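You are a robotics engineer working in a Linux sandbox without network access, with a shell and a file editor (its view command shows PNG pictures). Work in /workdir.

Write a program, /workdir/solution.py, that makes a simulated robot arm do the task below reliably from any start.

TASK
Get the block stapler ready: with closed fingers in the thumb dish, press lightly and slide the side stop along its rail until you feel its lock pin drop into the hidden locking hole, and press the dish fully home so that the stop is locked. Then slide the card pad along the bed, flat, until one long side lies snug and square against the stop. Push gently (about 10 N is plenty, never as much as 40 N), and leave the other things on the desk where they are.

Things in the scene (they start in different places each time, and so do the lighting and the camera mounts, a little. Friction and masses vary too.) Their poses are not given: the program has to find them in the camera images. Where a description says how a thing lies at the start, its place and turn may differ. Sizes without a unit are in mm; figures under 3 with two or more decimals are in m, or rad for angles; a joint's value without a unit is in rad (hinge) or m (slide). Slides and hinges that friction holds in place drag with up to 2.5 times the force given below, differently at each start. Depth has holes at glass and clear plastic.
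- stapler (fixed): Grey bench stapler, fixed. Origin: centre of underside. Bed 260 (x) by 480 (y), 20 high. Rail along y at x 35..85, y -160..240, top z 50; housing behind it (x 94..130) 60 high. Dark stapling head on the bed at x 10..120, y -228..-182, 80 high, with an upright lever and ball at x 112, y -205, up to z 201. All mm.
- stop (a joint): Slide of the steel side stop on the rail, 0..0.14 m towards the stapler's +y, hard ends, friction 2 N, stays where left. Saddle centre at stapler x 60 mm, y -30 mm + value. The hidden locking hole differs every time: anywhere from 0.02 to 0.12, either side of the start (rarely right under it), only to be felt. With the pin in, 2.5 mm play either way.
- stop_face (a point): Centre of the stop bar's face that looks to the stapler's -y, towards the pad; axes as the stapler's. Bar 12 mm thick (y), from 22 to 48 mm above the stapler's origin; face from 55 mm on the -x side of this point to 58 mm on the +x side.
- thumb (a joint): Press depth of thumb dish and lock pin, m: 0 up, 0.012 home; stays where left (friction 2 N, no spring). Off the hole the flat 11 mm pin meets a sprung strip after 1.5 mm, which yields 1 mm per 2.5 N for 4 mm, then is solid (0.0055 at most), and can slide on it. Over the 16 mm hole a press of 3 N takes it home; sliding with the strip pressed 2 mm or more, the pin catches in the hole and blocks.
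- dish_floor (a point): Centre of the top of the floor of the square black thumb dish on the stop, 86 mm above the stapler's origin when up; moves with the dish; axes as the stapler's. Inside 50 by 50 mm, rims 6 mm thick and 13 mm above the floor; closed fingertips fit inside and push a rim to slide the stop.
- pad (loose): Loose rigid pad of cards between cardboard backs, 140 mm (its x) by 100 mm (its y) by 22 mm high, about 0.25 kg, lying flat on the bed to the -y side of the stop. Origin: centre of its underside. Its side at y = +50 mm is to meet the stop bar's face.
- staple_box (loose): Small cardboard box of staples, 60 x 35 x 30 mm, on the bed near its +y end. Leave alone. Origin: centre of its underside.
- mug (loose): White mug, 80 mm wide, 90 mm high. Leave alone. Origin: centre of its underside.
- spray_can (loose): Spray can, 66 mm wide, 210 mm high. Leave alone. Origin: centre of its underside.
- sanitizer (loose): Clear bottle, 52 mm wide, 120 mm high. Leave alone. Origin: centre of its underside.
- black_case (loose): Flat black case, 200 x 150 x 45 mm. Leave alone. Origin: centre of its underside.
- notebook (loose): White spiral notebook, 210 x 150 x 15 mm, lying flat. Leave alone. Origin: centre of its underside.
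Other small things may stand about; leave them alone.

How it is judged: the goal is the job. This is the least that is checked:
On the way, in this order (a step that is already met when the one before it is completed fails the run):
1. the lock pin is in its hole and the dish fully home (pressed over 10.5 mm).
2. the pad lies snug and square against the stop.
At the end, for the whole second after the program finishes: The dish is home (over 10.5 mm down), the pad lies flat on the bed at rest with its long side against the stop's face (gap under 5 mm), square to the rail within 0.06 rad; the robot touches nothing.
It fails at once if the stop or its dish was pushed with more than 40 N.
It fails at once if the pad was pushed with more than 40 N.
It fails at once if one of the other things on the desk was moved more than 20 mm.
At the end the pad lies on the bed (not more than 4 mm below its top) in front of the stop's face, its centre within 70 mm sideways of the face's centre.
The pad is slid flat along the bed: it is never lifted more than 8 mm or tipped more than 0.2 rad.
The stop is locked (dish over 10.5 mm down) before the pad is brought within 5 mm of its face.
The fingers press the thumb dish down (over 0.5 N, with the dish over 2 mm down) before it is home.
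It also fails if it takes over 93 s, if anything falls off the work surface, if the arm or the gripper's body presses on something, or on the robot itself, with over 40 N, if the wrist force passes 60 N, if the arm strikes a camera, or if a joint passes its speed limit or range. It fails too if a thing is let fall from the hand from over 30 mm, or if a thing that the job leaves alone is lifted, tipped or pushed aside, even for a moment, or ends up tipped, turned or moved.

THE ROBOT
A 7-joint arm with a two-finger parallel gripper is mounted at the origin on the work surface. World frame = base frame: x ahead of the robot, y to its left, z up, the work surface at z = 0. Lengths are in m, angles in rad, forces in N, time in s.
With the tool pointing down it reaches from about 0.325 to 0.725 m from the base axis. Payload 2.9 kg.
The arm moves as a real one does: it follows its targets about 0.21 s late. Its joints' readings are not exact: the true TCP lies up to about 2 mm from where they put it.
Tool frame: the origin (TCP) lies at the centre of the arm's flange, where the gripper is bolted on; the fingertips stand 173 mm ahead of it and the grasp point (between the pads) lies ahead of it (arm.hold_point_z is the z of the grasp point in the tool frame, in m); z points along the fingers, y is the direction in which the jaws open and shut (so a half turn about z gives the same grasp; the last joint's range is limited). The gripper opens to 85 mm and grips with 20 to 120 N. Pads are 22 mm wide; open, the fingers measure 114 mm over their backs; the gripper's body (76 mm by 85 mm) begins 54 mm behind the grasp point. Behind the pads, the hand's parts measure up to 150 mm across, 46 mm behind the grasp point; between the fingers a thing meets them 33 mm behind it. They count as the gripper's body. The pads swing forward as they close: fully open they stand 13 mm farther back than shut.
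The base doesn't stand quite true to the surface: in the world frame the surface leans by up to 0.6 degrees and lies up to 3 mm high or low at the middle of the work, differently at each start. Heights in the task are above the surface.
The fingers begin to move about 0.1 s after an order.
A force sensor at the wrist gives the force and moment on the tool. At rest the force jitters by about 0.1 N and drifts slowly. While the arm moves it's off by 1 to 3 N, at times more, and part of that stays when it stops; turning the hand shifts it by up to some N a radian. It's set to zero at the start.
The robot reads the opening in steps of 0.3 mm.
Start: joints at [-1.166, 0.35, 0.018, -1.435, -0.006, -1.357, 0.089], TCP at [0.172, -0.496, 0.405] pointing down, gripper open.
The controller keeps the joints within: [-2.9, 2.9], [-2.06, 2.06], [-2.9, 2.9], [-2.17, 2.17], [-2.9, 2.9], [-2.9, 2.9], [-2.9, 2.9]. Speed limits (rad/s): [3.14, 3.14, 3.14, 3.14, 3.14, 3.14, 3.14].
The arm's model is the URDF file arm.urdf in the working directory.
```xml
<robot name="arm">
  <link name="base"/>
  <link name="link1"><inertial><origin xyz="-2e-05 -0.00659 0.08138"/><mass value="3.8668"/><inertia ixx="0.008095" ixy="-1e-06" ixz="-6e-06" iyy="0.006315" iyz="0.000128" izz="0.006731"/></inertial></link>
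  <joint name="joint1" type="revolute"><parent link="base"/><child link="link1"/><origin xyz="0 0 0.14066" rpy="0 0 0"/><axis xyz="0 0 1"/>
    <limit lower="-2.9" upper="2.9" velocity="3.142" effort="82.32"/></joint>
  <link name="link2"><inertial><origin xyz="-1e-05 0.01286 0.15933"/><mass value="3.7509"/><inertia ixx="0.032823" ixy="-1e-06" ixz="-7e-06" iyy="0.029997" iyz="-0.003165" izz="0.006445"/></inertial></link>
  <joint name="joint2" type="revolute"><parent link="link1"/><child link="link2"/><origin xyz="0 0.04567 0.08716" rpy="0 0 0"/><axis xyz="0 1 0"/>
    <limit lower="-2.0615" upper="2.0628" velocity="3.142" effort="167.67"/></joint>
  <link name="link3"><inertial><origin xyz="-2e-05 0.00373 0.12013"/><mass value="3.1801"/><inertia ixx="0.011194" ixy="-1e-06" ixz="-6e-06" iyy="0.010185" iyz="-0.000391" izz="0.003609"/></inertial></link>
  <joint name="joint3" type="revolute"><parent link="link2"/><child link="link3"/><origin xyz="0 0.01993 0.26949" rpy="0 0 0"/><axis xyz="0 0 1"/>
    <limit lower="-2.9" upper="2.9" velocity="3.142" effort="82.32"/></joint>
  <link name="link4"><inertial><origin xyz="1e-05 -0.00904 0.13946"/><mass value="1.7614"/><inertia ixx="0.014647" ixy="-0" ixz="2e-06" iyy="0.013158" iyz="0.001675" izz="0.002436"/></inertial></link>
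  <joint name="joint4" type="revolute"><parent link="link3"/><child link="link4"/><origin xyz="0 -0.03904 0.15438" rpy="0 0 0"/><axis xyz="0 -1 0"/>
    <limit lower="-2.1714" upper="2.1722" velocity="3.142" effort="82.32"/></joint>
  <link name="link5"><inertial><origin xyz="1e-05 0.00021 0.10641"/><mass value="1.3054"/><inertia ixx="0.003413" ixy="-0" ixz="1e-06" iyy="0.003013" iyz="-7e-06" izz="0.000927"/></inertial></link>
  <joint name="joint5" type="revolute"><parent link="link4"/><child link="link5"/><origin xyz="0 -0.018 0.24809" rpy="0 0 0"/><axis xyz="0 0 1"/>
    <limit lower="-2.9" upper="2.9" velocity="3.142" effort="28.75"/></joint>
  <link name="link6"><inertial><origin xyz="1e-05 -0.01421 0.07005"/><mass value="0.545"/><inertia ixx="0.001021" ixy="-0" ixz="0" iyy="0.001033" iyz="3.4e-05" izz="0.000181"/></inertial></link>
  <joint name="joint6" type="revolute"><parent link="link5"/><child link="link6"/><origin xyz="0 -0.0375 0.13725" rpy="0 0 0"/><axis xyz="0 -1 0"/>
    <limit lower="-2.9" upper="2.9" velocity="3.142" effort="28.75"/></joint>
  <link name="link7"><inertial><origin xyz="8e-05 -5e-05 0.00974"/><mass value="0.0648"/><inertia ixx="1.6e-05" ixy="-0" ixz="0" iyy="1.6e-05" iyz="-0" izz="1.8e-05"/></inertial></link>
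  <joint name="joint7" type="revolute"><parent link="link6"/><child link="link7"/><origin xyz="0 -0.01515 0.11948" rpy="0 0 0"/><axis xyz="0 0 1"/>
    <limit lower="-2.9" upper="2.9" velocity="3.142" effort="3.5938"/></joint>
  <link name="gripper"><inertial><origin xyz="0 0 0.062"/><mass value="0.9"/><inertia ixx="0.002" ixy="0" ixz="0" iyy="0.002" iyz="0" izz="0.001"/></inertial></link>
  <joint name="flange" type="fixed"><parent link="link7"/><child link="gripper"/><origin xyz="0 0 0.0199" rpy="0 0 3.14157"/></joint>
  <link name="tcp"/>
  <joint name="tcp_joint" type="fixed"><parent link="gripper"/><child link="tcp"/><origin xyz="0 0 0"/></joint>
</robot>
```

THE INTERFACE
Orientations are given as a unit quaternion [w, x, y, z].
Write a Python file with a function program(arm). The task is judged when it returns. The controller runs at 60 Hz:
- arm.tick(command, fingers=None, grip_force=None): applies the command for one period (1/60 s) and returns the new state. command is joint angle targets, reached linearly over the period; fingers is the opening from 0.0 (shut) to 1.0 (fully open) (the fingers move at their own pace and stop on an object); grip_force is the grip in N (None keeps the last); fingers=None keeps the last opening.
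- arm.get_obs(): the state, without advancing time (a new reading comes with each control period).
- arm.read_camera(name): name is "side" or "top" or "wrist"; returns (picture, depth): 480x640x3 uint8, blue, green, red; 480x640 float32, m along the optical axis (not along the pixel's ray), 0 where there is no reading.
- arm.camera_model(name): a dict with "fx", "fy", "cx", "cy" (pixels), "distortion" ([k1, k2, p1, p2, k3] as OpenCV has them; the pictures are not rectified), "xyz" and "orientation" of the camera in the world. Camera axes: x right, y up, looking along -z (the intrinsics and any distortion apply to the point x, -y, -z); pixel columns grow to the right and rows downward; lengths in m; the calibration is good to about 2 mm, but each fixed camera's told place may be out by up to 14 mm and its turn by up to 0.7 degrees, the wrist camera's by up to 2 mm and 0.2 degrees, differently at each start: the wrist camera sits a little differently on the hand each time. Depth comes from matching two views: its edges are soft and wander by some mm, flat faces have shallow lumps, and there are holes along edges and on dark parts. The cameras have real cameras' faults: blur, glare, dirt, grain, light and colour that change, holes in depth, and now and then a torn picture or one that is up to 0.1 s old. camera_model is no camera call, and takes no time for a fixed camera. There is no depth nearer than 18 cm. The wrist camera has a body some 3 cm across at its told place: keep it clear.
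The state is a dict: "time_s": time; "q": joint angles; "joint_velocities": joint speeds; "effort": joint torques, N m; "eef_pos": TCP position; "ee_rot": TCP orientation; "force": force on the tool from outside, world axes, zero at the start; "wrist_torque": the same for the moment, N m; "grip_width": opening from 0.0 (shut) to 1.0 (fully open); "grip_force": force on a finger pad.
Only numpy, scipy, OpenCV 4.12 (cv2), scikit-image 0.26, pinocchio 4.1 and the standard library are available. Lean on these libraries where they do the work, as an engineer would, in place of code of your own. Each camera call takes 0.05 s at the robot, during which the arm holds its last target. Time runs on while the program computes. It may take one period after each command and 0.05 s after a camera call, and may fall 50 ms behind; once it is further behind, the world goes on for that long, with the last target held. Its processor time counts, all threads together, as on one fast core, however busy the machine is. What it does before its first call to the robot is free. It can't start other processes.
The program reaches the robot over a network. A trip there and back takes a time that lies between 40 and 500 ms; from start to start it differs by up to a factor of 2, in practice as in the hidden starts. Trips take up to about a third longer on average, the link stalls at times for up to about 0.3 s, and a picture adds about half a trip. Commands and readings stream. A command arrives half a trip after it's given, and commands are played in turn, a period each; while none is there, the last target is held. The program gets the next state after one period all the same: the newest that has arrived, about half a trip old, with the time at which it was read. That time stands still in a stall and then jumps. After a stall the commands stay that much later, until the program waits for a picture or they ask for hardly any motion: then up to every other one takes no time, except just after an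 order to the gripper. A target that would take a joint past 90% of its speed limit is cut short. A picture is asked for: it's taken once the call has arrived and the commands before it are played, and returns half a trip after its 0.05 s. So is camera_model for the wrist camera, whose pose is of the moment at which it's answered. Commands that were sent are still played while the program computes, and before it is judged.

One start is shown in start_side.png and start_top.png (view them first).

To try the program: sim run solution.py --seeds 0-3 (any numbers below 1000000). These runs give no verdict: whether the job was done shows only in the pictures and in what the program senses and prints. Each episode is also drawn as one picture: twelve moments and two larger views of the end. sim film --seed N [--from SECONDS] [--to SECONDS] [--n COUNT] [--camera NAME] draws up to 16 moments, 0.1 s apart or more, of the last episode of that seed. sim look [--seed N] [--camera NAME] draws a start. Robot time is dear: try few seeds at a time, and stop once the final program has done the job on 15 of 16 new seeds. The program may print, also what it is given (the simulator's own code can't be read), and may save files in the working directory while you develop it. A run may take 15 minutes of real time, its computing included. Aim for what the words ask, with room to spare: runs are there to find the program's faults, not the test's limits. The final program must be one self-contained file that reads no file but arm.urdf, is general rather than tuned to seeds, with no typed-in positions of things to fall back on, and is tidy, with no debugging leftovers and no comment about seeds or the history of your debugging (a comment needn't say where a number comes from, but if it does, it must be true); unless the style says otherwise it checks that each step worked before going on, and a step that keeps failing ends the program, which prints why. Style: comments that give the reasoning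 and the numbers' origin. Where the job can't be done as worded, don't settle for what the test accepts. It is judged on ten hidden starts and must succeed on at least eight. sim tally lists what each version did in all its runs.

View /workdir/start_side.png

View /workdir/start_top.png

```bash
cd /workdir; ls -la; sim --help; sim run --help; sim look --help; sim film --help; nproc
```

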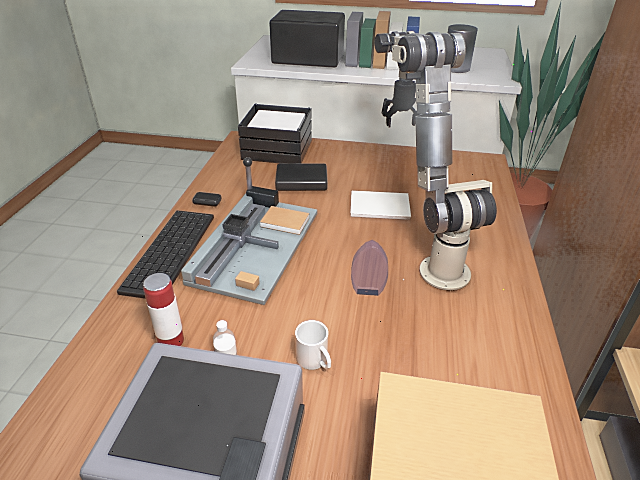

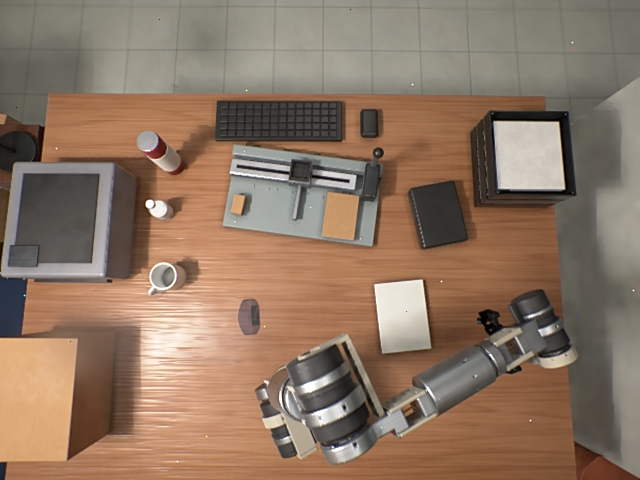

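```text
total 820
drwxr-xr-x  3 agent agent   4096 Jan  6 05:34 .
drwxr-xr-x 23 root  root    4096 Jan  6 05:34 ..
-rw-r--r--  1 agent agent   3468 Jan  1  1970 arm.urdf
drwxr-xr-x  2 agent agent   4096 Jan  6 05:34 pics
-rw-r--r--  1 agent agent 479514 Jan  1  1970 start_side.png
-rw-r--r--  1 agent agent 337589 Jan  1  1970 start_top.png
usage: sim [-h] {run,look,film,tally} ...

positional arguments:
  {run,look,film,tally}

options:
  -h, --help            show this help message and exit
usage: sim run [-h] [--seeds SEEDS] [--film] program

positional arguments:
  program

options:
  -h, --help     show this help message and exit
  --seeds SEEDS
  --film
usage: sim look [-h] [--seed SEED] [--camera CAMERA]

options:
  -h, --help       show this help message and exit
  --seed SEED
  --camera CAMERA
usage: sim film [-h] [--seed SEED] [--from START] [--to STOP] [--n N]
                [--camera CAMERA]

options:
  -h, --help       show this help message and exit
  --seed SEED
  --from START
  --to STOP
  --n N
  --camera CAMERA
4
```

```bash
cd /workdir; for s in 1 2 3 4 5 6; do sim look --seed $s --camera top; done; sim look --seed 1 --camera wrist; ls pics; python -c "import cv2, pinocchio, matplotlib"
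```

```text
picture: /workdir/pics/look_1.png
picture: /workdir/pics/look_2.png
picture: /workdir/pics/look_3.png
picture: /workdir/pics/look_4.png
picture: /workdir/pics/look_5.png
picture: /workdir/pics/look_6.png
picture: /workdir/pics/look_7.png
look_1.png
look_2.png
look_3.png
look_4.png
look_5.png
look_6.png
look_7.png
Traceback (most recent call last):
  File "<string>", line 1, in <module>
    import cv2, pinocchio, matplotlib
ModuleNotFoundError: No module named 'matplotlib'
```

```bash
cd /workdir; python -c "
import cv2,numpy as np
I=[cv2.imread(f'pics/look_{i}.png') for i in range(1,7)]
print(I[0].shape)
cv2.imwrite('m.png',np.vstack([np.hstack(I[:3]),np.hstack(I[3:])]))"
```

View /workdir/m.png

View /workdir/pics/look_7.png

```text
(480, 640, 3)
```

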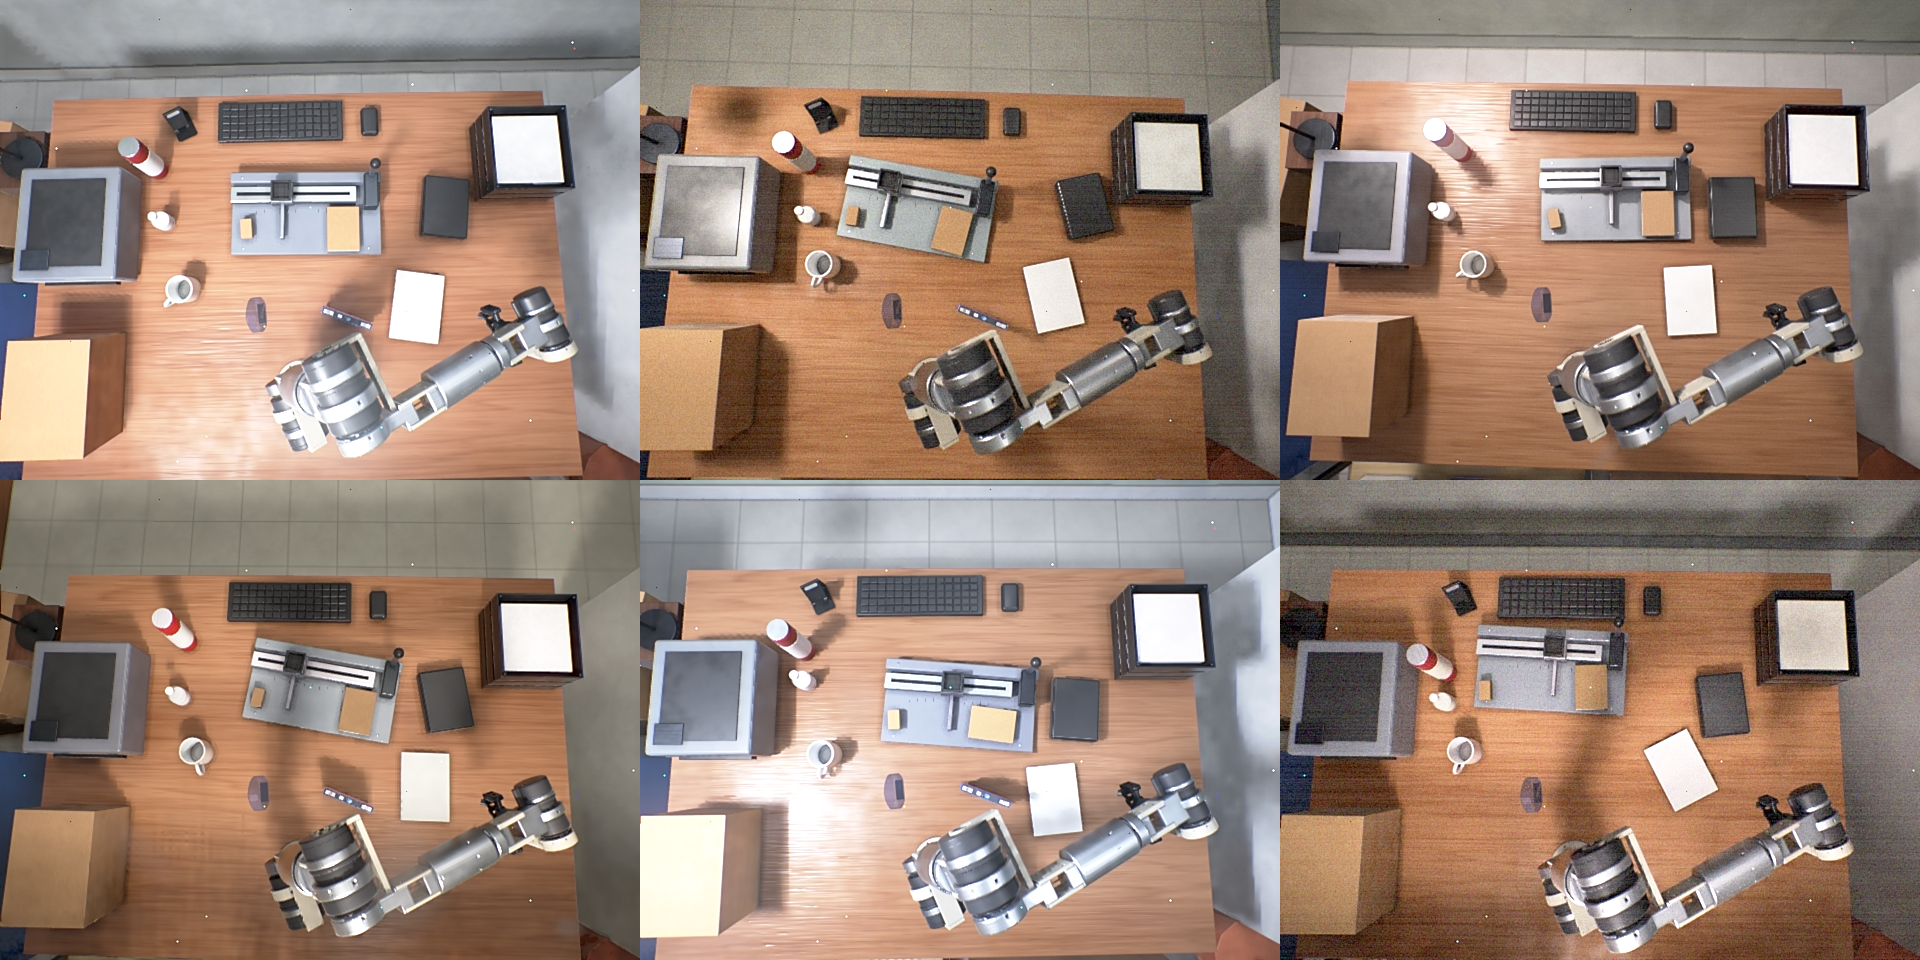

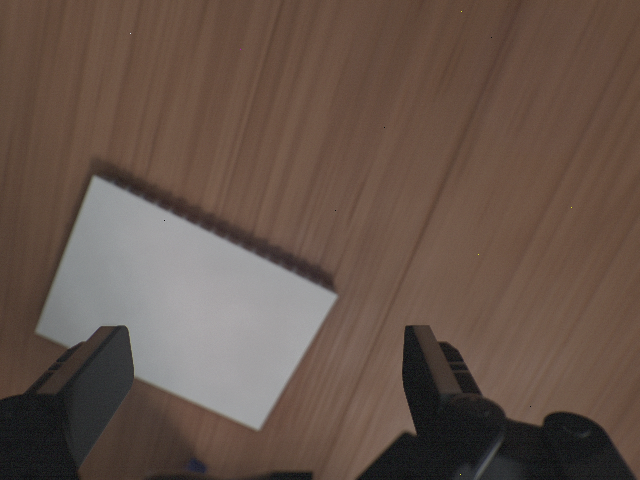

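```bash
cd /workdir; for s in $(seq 7 42); do sim look --seed $s --camera top >/dev/null; done; python -c "
import cv2,numpy as np
I=[cv2.resize(cv2.imread(f'pics/look_{i}.png')[120:290,180:430],None,fx=1.3,fy=1.3) for i in range(8,44)]
for k,im in enumerate(I): cv2.putText(im,str(k+7),(5,210),0,0.7,(0,255,0),2)
cv2.imwrite('m.png',np.vstack([np.hstack(I[i:i+6]) for i in range(0,36,6)]))"; sim tally
```

View /workdir/m.png

```text
no runs yet
```

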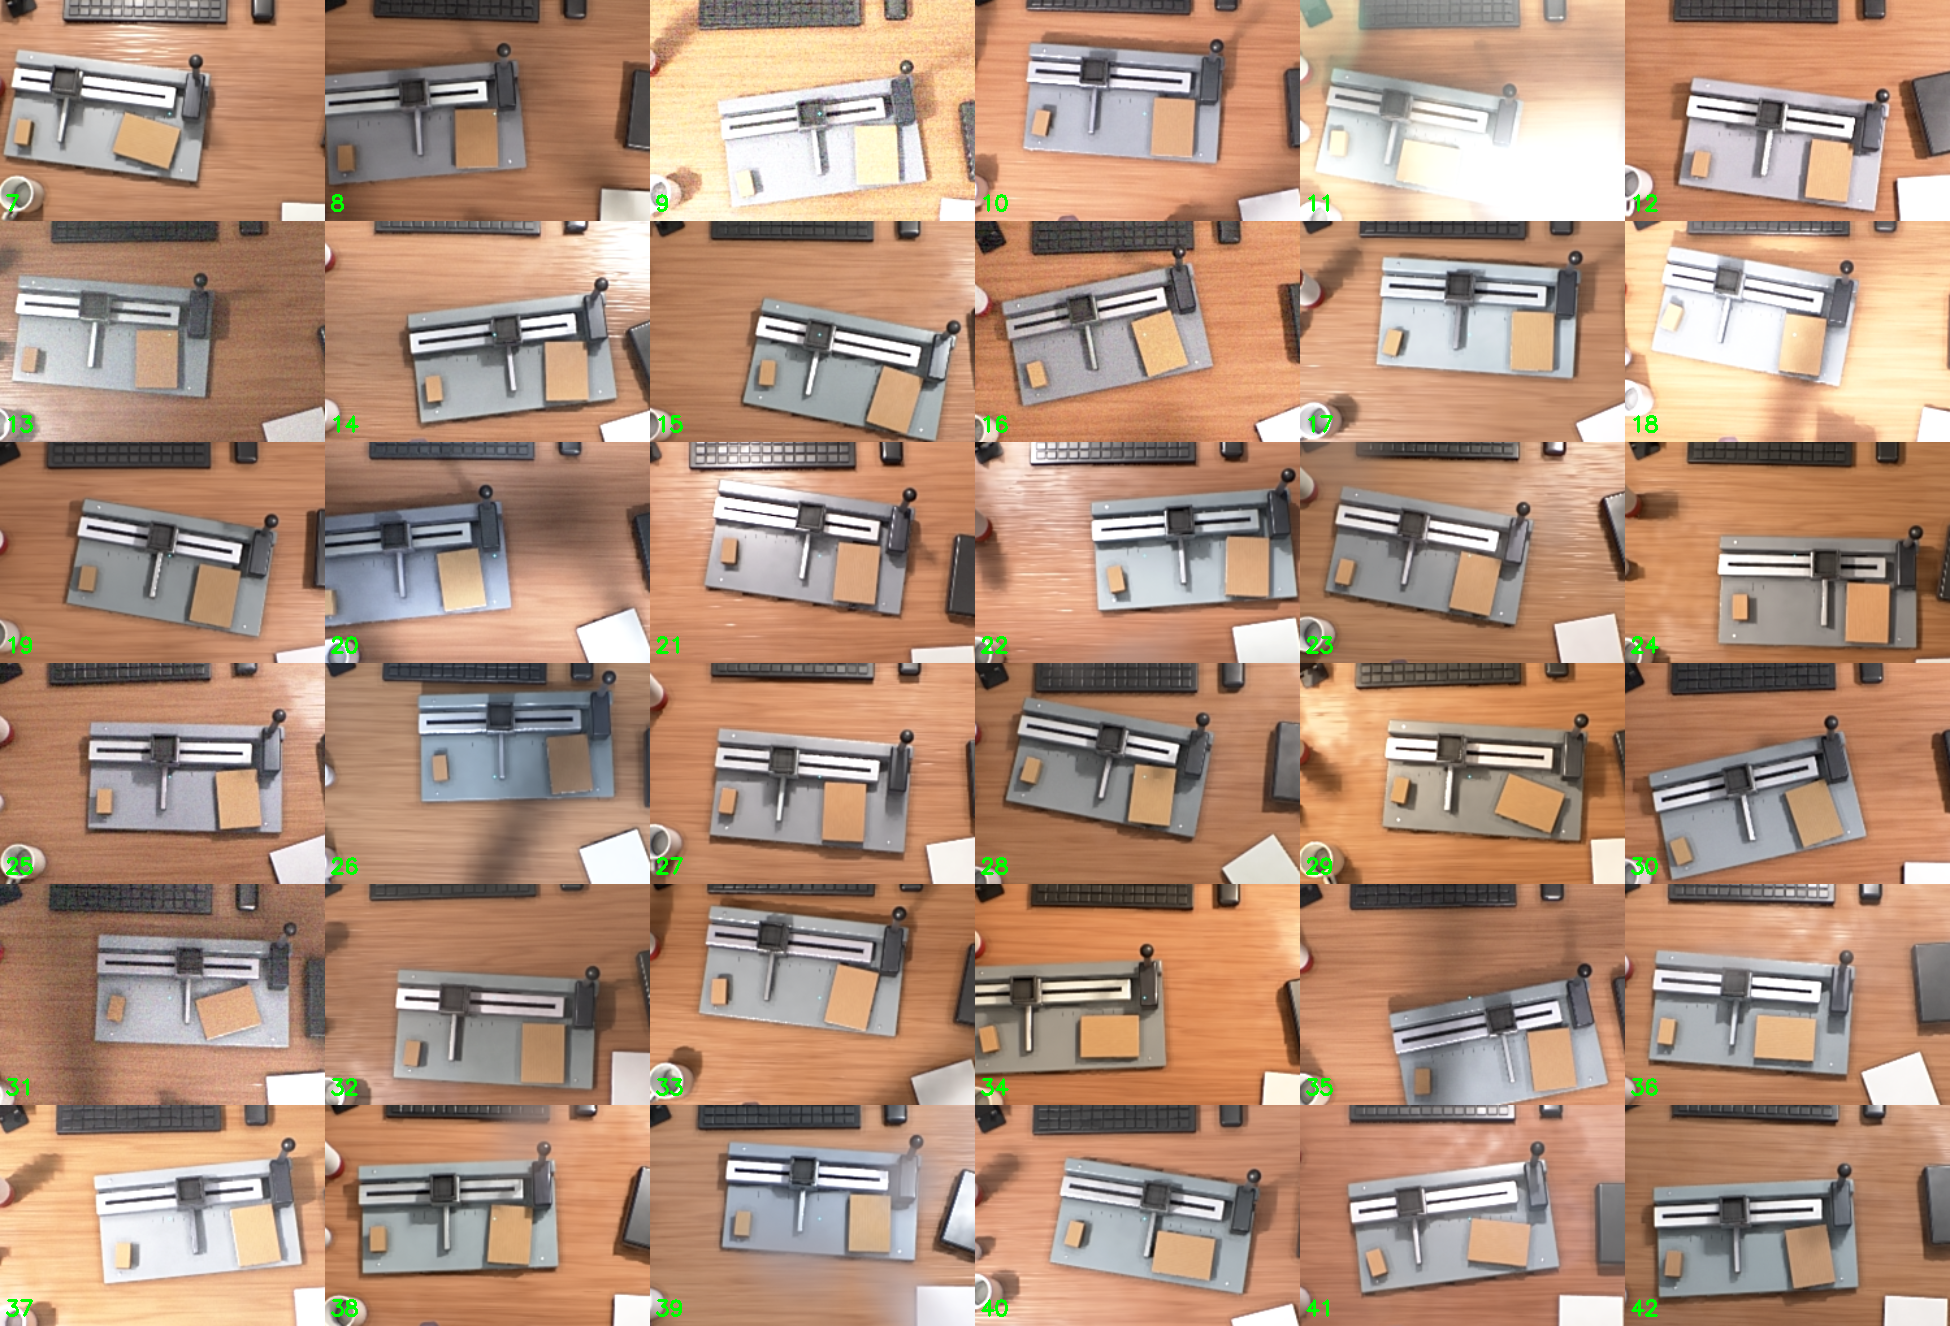

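```bash
cd /workdir; mkdir -p data; cat > probe1.py <<'E'
import numpy as np, pinocchio as pin, pickle, time, cv2
from scipy.spatial.transform import Rotation as Rot
M=pin.buildModelFromUrdf('arm.urdf'); D=M.createData(); F=M.getFrameId('tcp')
def fk(q):
    pin.framesForwardKinematics(M,D,q); return D.oMf[F].translation.copy(), D.oMf[F].rotation.copy()
def ik(p,R,q):
    q=q.copy()
    for i in range(100):
        a,B=fk(q); e=np.r_[p-a,pin.log3(R@B.T)]
        J=pin.computeFrameJacobian(M,D,q,F,pin.LOCAL_WORLD_ALIGNED); J[:,2]=0
        q+=np.clip(J.T@np.linalg.solve(J@J.T+1e-5*np.eye(6),e),-.2,.2)
    return q
def down(yaw): return Rot.from_euler('z',yaw).as_matrix()@np.diag([1,-1,-1.])
def program(arm):
    out={}
    o=arm.get_obs(); print(o, arm.hold_point_z,[a for a in dir(arm) if a[0]!='_'])
    q=np.array(o['q']); p,R=fk(q); print(p,R)
    for n in ['top','side','wrist']:
        out[n]=(arm.read_camera(n),arm.camera_model(n)); print(n,out[n][1],arm.get_obs()['time_s'])
    m=out['wrist'][1]; Rc=Rot.from_quat(m['orientation'],scalar_first=True).as_matrix()
    print('cam in tool',R.T@(m['xyz']-p),R.T@Rc)
    off=np.array(m['xyz'])-p; 
    t=R.T@off
    yaw0=0 if t[0]<0 else np.pi
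    log=[]
    for k,(pp,yaw) in enumerate([([.45,-.05,.47],np.pi-yaw0),([.45,-.05,.42],np.pi-yaw0)]):
        q1=ik(np.array(pp),down(yaw),q); print(q1)
        n=int(60*max(1,np.abs(q1-q).max()/0.6))
        for i in range(n+60):
            s=min(1,(i+1)/n); s=s*s*(3-2*s); c=q+(q1-q)*s; log.append((c,arm.tick(c,fingers=0.0 if k else 1.0)))
        q=q1
        out[k]=(arm.read_camera('wrist'),arm.camera_model('wrist'),arm.get_obs())
    out['log']=log
    pickle.dump(out,open(f'data/p1_{time.time():.0f}.pkl','wb'))
E
sim run probe1.py --seeds 11; ls data
```

```text
seed 11: ran (7.08 s)
  peaks (forces smoothed over 0.04 s; joint_speed as a share of its limit): {'wrist_N': 1.11, 'joint_speed': 0.29}
  printed:
    {'time_s': 0.0, 'q': array([-1.16845092,  0.34982699,  0.02230774, -1.44135002, -0.00613911,
           -1.35570646,  0.09058479]), 'joint_velocities': array([-0.0032959 , -0.00450724, -0.00050998, -0.00138654, -0.00061238,
           -0.00167648, -0.00245239]), 'effort': array([ 6.52001068e-03, -3.54521805e+01, -1.31111655e+00,  1.23295112e+01,
           -2.12912915e+00, -1.09808833e-01,  1.97858536e-02]), 'eef_pos': array([ 0.17223036, -0.4949257 ,  0.40191279]), 'ee_rot': array([-0.00202517,  0.81483078, -0.57969246, -0.00183152]), 'force': array([0., 0., 0.]), 'wrist_torque': array([ 0.00067046, -0.00503213, -0.0034336 ]), 'grip_force': 0.0, 'grip_width': 1.0012295081967213} 0.1547 ['Unreachable', 'camera_model', 'get_obs', 'hold_point_z', 'read_camera', 'tick']
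    [ 0.17223036 -0.4949257   0.40191279] [[ 3.27904253e-01 -9.44710747e-01 -6.36807452e-04]
     [-9.44695910e-01 -3.27902759e-01  5.42377845e-03]
     [-5.33271271e-03 -1.17689062e-03 -9.99985088e-01]]
    top {'fx': 390.29, 'fy': 389.74, 'cx': 325.39, 'cy': 240.27, 'distortion': array([-0.05142,  0.05872, -0.00047,  0.00085, -0.01933]), 'xyz': array([ 0.27175744, -0.08065331,  1.2579326 ]), 'orientation': array([-0.70386952, -0.04943908,  0.04222789,  0.70734735])} 0.1083
    side {'fx': 489.59, 'fy': 489.59, 'cx': 316.41, 'cy': 217.19, 'distortion': array([0., 0., 0., 0., 0.]), 'xyz': array([0.17908056, 1.18487692, 1.02457498]), 'orientation': array([-0.08560532, -0.04679249,  0.44769542,  0.88884813])} 0.2417
    wrist {'fx': 463.71, 'fy': 463.77, 'cx': 320.42, 'cy': 239.98, 'distortion': array([ 6.880e-03, -5.563e-02, -2.800e-04,  6.000e-05,  3.767e-02]), 'xyz': array([ 0.18265771, -0.57211482,  0.37011599]), 'orientation': array([-0.16444752,  0.02517437, -0.14993723,  0.97459843])} 0.45
    cam in tool [0.07650898 0.01549711 0.03137103] [[ 1.92722488e-04  9.55359270e-01  2.95446491e-01]
     [ 9.99999545e-01  9.18650566e-05 -9.49364920e-04]
     [-9.34125785e-04  2.95446539e-01 -9.55358817e-01]]
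    [-0.03220982  0.15510436  0.02230774 -1.51196312 -0.00346191 -1.47456372
     -0.0098145 ]
    [-0.03221981  0.17387476  0.02230774 -1.62123867 -0.00395805 -1.34652332
     -0.0093454 ]
seed 11 drawn, picture: /workdir/pics/film_1_11.png
1 run
p1_1799213856.pkl
```

```bash
cd /workdir; cat > v1.py <<'E'
import pickle,glob,cv2,numpy as np
from scipy.spatial.transform import Rotation as Rot
o=pickle.load(open(sorted(glob.glob('data/p1*'))[-1],'rb'))
def cloud(d,m):
    u,v=np.meshgrid(np.arange(640.),np.arange(480.))
    K=np.array([[m['fx'],0,m['cx']],[0,m['fy'],m['cy']],[0,0,1]])
    n=cv2.undistortPoints(np.dstack([u,v]).reshape(-1,1,2),K,m['distortion']).reshape(480,640,2)
    P=np.dstack([n[...,0]*d,-n[...,1]*d,-d]); R=Rot.from_quat(m['orientation'],scalar_first=True).as_matrix()
    return P@R.T+m['xyz']
rows=[]
for k in ['top',0,1]:
    (im,d),m=o[k][:2]; P=cloud(d,m)
    h=cv2.applyColorMap(np.clip((P[...,2]+.01)/.12*255,0,255).astype(np.uint8),cv2.COLORMAP_TURBO); h[d==0]=0
    rows.append(np.vstack([im,h]))
cv2.imwrite('m.png',np.hstack(rows))
for c,s in o['log'][::8]: print(round(s['time_s'],3),np.round((s['q']-c)*1000,1),np.round(s['force'],2),round(s['grip_width'],2))
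E
python v1.py
```

View /workdir/m.png

```text
0.475 [-0.3 -0.1  0.   0.1 -0.1  0.   0. ] [ 0.02 -0.03 -0.07] 1.0
0.608 [-20.5   3.4   0.    1.3  -0.2   2.1   1.8] [0.01 0.07 0.1 ] 1.0
0.733 [-68.6  11.3  -0.4   4.4  -0.5   7.2   6.1] [-1.15 -0.85 -0.21] 1.0
0.875 [-116.9   19.4   -3.2    8.2   -0.6   14.    10.6] [ 0.05 -1.44 -0.01] 1.0
1.008 [-160.2   27.    -1.6   10.4   -0.8   18.2   14.5] [-1.07 -0.55  1.1 ] 1.0
1.142 [-195.1   33.2    0.9   12.5   -1.    22.    17.7] [-0.45 -0.26 -2.71] 1.0
1.275 [-221.    37.6    0.9   14.2   -1.3   24.9   20.1] [-0.76  0.53 -0.55] 1.0
1.408 [-237.    40.2    1.    15.2   -1.5   26.6   21.5] [ 0.76 -2.32 -1.57] 1.0
1.542 [-243.2   41.2    1.    15.6   -1.8   27.4   22.1] [ 0.99 -0.28 -0.38] 1.0
1.667 [-246.9   41.7    1.    15.9   -2.    27.8   22.5] [ 0.22 -0.33  0.45] 1.0
1.808 [-224.    38.     1.    14.6   -2.3   25.6   20.7] [ 1.12 -0.15  0.67] 1.0
1.942 [-193.9   33.8    1.9   13.2   -2.1   23.1   18.6] [0.8  1.35 0.06] 1.0
2.067 [-167.1   28.9    2.2   11.5   -2.5   20.3   16.2] [0.17 0.44 0.08] 1.0
2.208 [-117.9   20.2    2.2    8.4   -2.7   15.1   11.9] [ 0.88 -0.1  -0.76] 1.0
2.342 [-64.9  10.9   2.1   5.1  -2.7   9.5   7.2] [ 1.07 -0.34 -0.28] 1.0
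2.467 [-21.9   3.4   2.2   2.4  -2.7   4.8   3.3] [ 0.52 -0.23  0.25] 1.0
2.608 [-3.1  0.4  2.1  0.8 -2.7  1.8  1.1] [0.11 0.36 0.3 ] 1.0
2.733 [-0.1  0.1  2.   0.2 -2.8  0.8  0.5] [ 0.44  0.   -0.06] 1.0
2.875 [-0.1  0.1  2.   0.1 -1.7  0.3  0.2] [ 0.41 -0.19  0.15] 1.0
3.008 [-0.2  0.1  1.4  0.1 -0.9  0.2  0.1] [0.53 0.03 0.26] 1.0
3.142 [-0.3  0.1  0.6  0.  -0.5  0.2  0.1] [0.34 0.05 0.13] 1.0
3.275 [-0.3  0.1  0.3  0.  -0.3  0.2  0. ] [ 0.4   0.   -0.06] 1.0
3.617 [-0.3 -0.2  0.   1.4 -0.1 -1.4  0. ] [ 0.44 -0.05  0.06] 1.0
3.717 [ -0.3  -1.9   0.   11.5  -0.  -13.7  -0.1] [0.32 0.11 0.3 ] 0.99
3.717 [ -0.3  -4.8   0.   28.4   0.1 -33.6  -0.1] [0.32 0.11 0.3 ] 0.99
4.017 [ -0.3  -8.3   0.   43.6   0.2 -53.7  -0.2] [0.63 0.28 0.29] 0.5
4.158 [ -0.3 -12.1   0.   60.8   0.3 -72.3  -0.3] [ 0.31 -0.24 -0.05] 0.24
4.292 [ -0.3 -15.4   0.   67.6   0.4 -79.8  -0.4] [ 0.2   0.4  -0.58] 0.01
4.425 [ -0.3 -14.8   0.1  63.4   0.4 -74.7  -0.4] [ 0.9   0.18 -0.15] 0.0
4.558 [  0.  -10.4   0.1  48.2   0.4 -56.9  -0.5] [-0.11 -0.15 -0.12] 0.0
4.692 [  0.2  -5.8   0.1  28.6   0.5 -33.8  -0.5] [ 0.09 -0.18 -0.2 ] 0.0
4.817 [  0.2  -2.7   0.1  13.8   0.5 -16.5  -0.5] [ 0.26  0.21 -0.11] 0.0
4.958 [ 0.2 -0.8  0.1  4.3  0.4 -5.2 -0.5] [ 0.65 -0.16 -0.08] 0.0
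5.092 [ 0.2 -0.3  0.1  1.3  0.4 -1.5 -0.5] [-0.01  0.14  0.18] 0.0
5.217 [ 0.2 -0.1  0.1  0.5  0.4 -0.4 -0.2] [0.32 0.03 0.03] 0.0
5.358 [ 0.2 -0.1  0.   0.1  0.4 -0.1 -0.1] [0.32 0.03 0.11] 0.0
5.492 [ 0.2 -0.   0.1  0.1  0.5 -0.  -0.1] [0.35 0.08 0.16] 0.0
```

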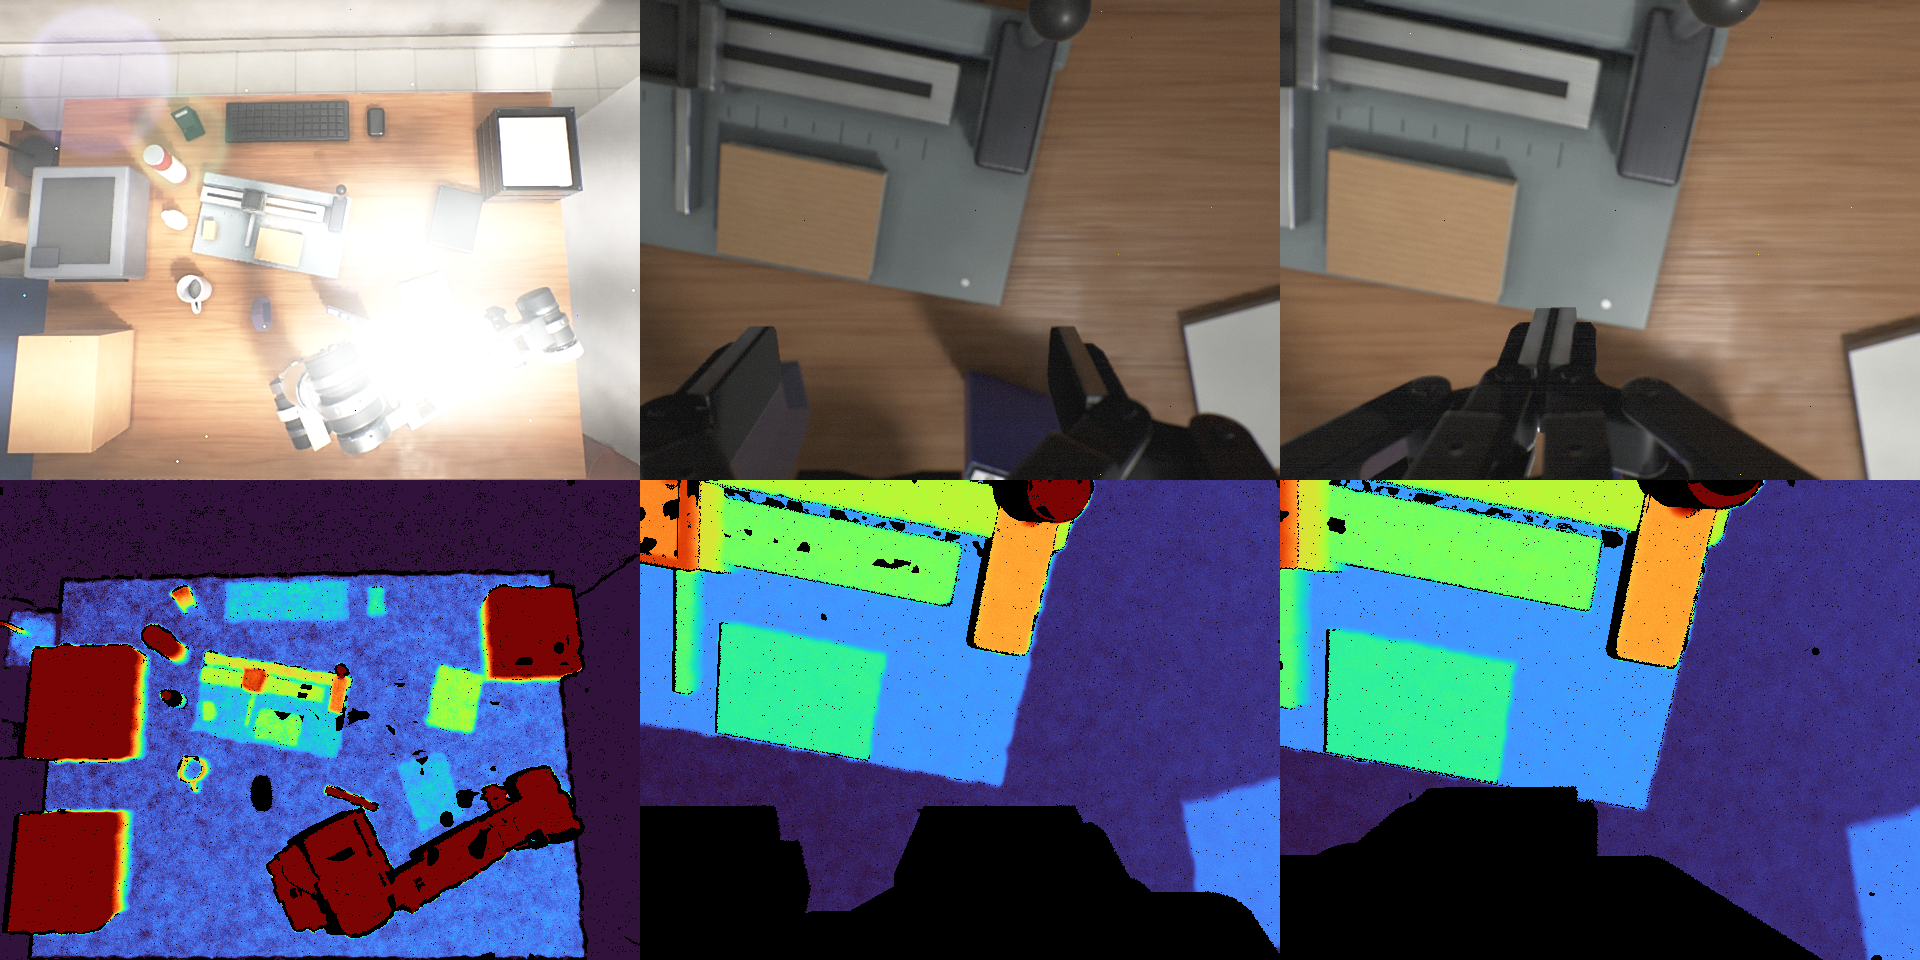

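```bash
cd /workdir; cat > v2.py <<'E'
exec(open('v1.py').read().split('rows=')[0])
import time
for k in [0,1]:
    m,ob=o[k][1:]; R=Rot.from_quat(ob['ee_rot'],scalar_first=True); Rc=Rot.from_quat(m['orientation'],scalar_first=True)
    print(R.inv().apply(m['xyz']-ob['eef_pos']),(R.inv()*Rc).as_rotvec(degrees=True))
ims=[]
for k in [0,1]:
    (im,d),m=o[k][:2]; P=cloud(d,m); ok=d>0
    p=P[ok]; c=im[ok]
    b=p[np.abs(p[:,2]-.02)<.006]
    for i in range(3):
        A=np.c_[b[:,:2],np.ones(len(b))]; w=np.linalg.lstsq(A,b[:,2],rcond=None)[0]; b=b[np.abs(A@w-b[:,2])<.002]
    print(w,np.std(np.c_[b[:,:2],np.ones(len(b))]@w-b[:,2]))
    h=p[:,2]-np.c_[p[:,:2],np.ones(len(p))]@w+.02
    hist,e=np.histogram(h*1000,np.arange(-5,110)+.5); print([(int(e[i]+.5),int(x)) for i,x in enumerate(hist) if x>500])
    s=2000; i=((.65-p[:,0])*s).astype(int); j=((.2-p[:,1])*s).astype(int); g=(i>=0)&(i<700)&(j>=0)&(j<900)
    H=np.full((700,900),-1.); np.maximum.at(H,(i[g],j[g]),h[g]); H=cv2.dilate(H,np.ones((2,2)))
    v=cv2.applyColorMap(np.clip((H+.01)/.12*255,0,255).astype(np.uint8),cv2.COLORMAP_TURBO); v[H<-.5]=0; ims.append(v)
cv2.imwrite('m.png',np.hstack(ims))
E
python v2.py
```

View /workdir/m.png

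```text
[0.07650669 0.0154841  0.03146336] [118.00642748 118.00554974  17.79031092]
[0.07651419 0.01546674 0.03147097] [118.00941675 118.00326605  17.79154558]
[0.00239406 0.00770296 0.01408683] 0.0006466302520389977
[(-4, 6115), (-3, 7283), (-2, 6267), (-1, 6598), (0, 14229), (1, 22944), (2, 23216), (3, 14024), (4, 4463), (5, 834), (14, 1148), (15, 3366), (16, 5312), (17, 7969), (18, 12670), (19, 12714), (20, 5925), (21, 1528), (37, 897), (38, 3390), (39, 6301), (40, 4984), (41, 1805), (42, 520), (43, 640), (44, 837), (45, 648), (46, 1362), (47, 3453), (48, 4800), (49, 3399), (50, 1081), (56, 554), (57, 1215), (58, 2237), (59, 2215), (60, 1250), (78, 748), (79, 2148), (80, 2789), (81, 1243), (82, 935), (83, 875)]
[0.00202841 0.00578729 0.01413587] 0.0006091234132037367
[(-4, 4030), (-3, 3439), (-2, 1934), (-1, 6481), (0, 20650), (1, 33182), (2, 26662), (3, 9995), (4, 1539), (15, 763), (16, 3496), (17, 9002), (18, 13314), (19, 14503), (20, 8622), (21, 2262), (22, 536), (38, 1994), (39, 6635), (40, 8634), (41, 4100), (42, 829), (44, 765), (45, 883), (46, 891), (47, 2850), (48, 6289), (49, 6432), (50, 2696), (57, 646), (58, 1378), (59, 2147), (60, 1614), (64, 611), (78, 751), (79, 2558), (80, 4153), (81, 1962)]
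```

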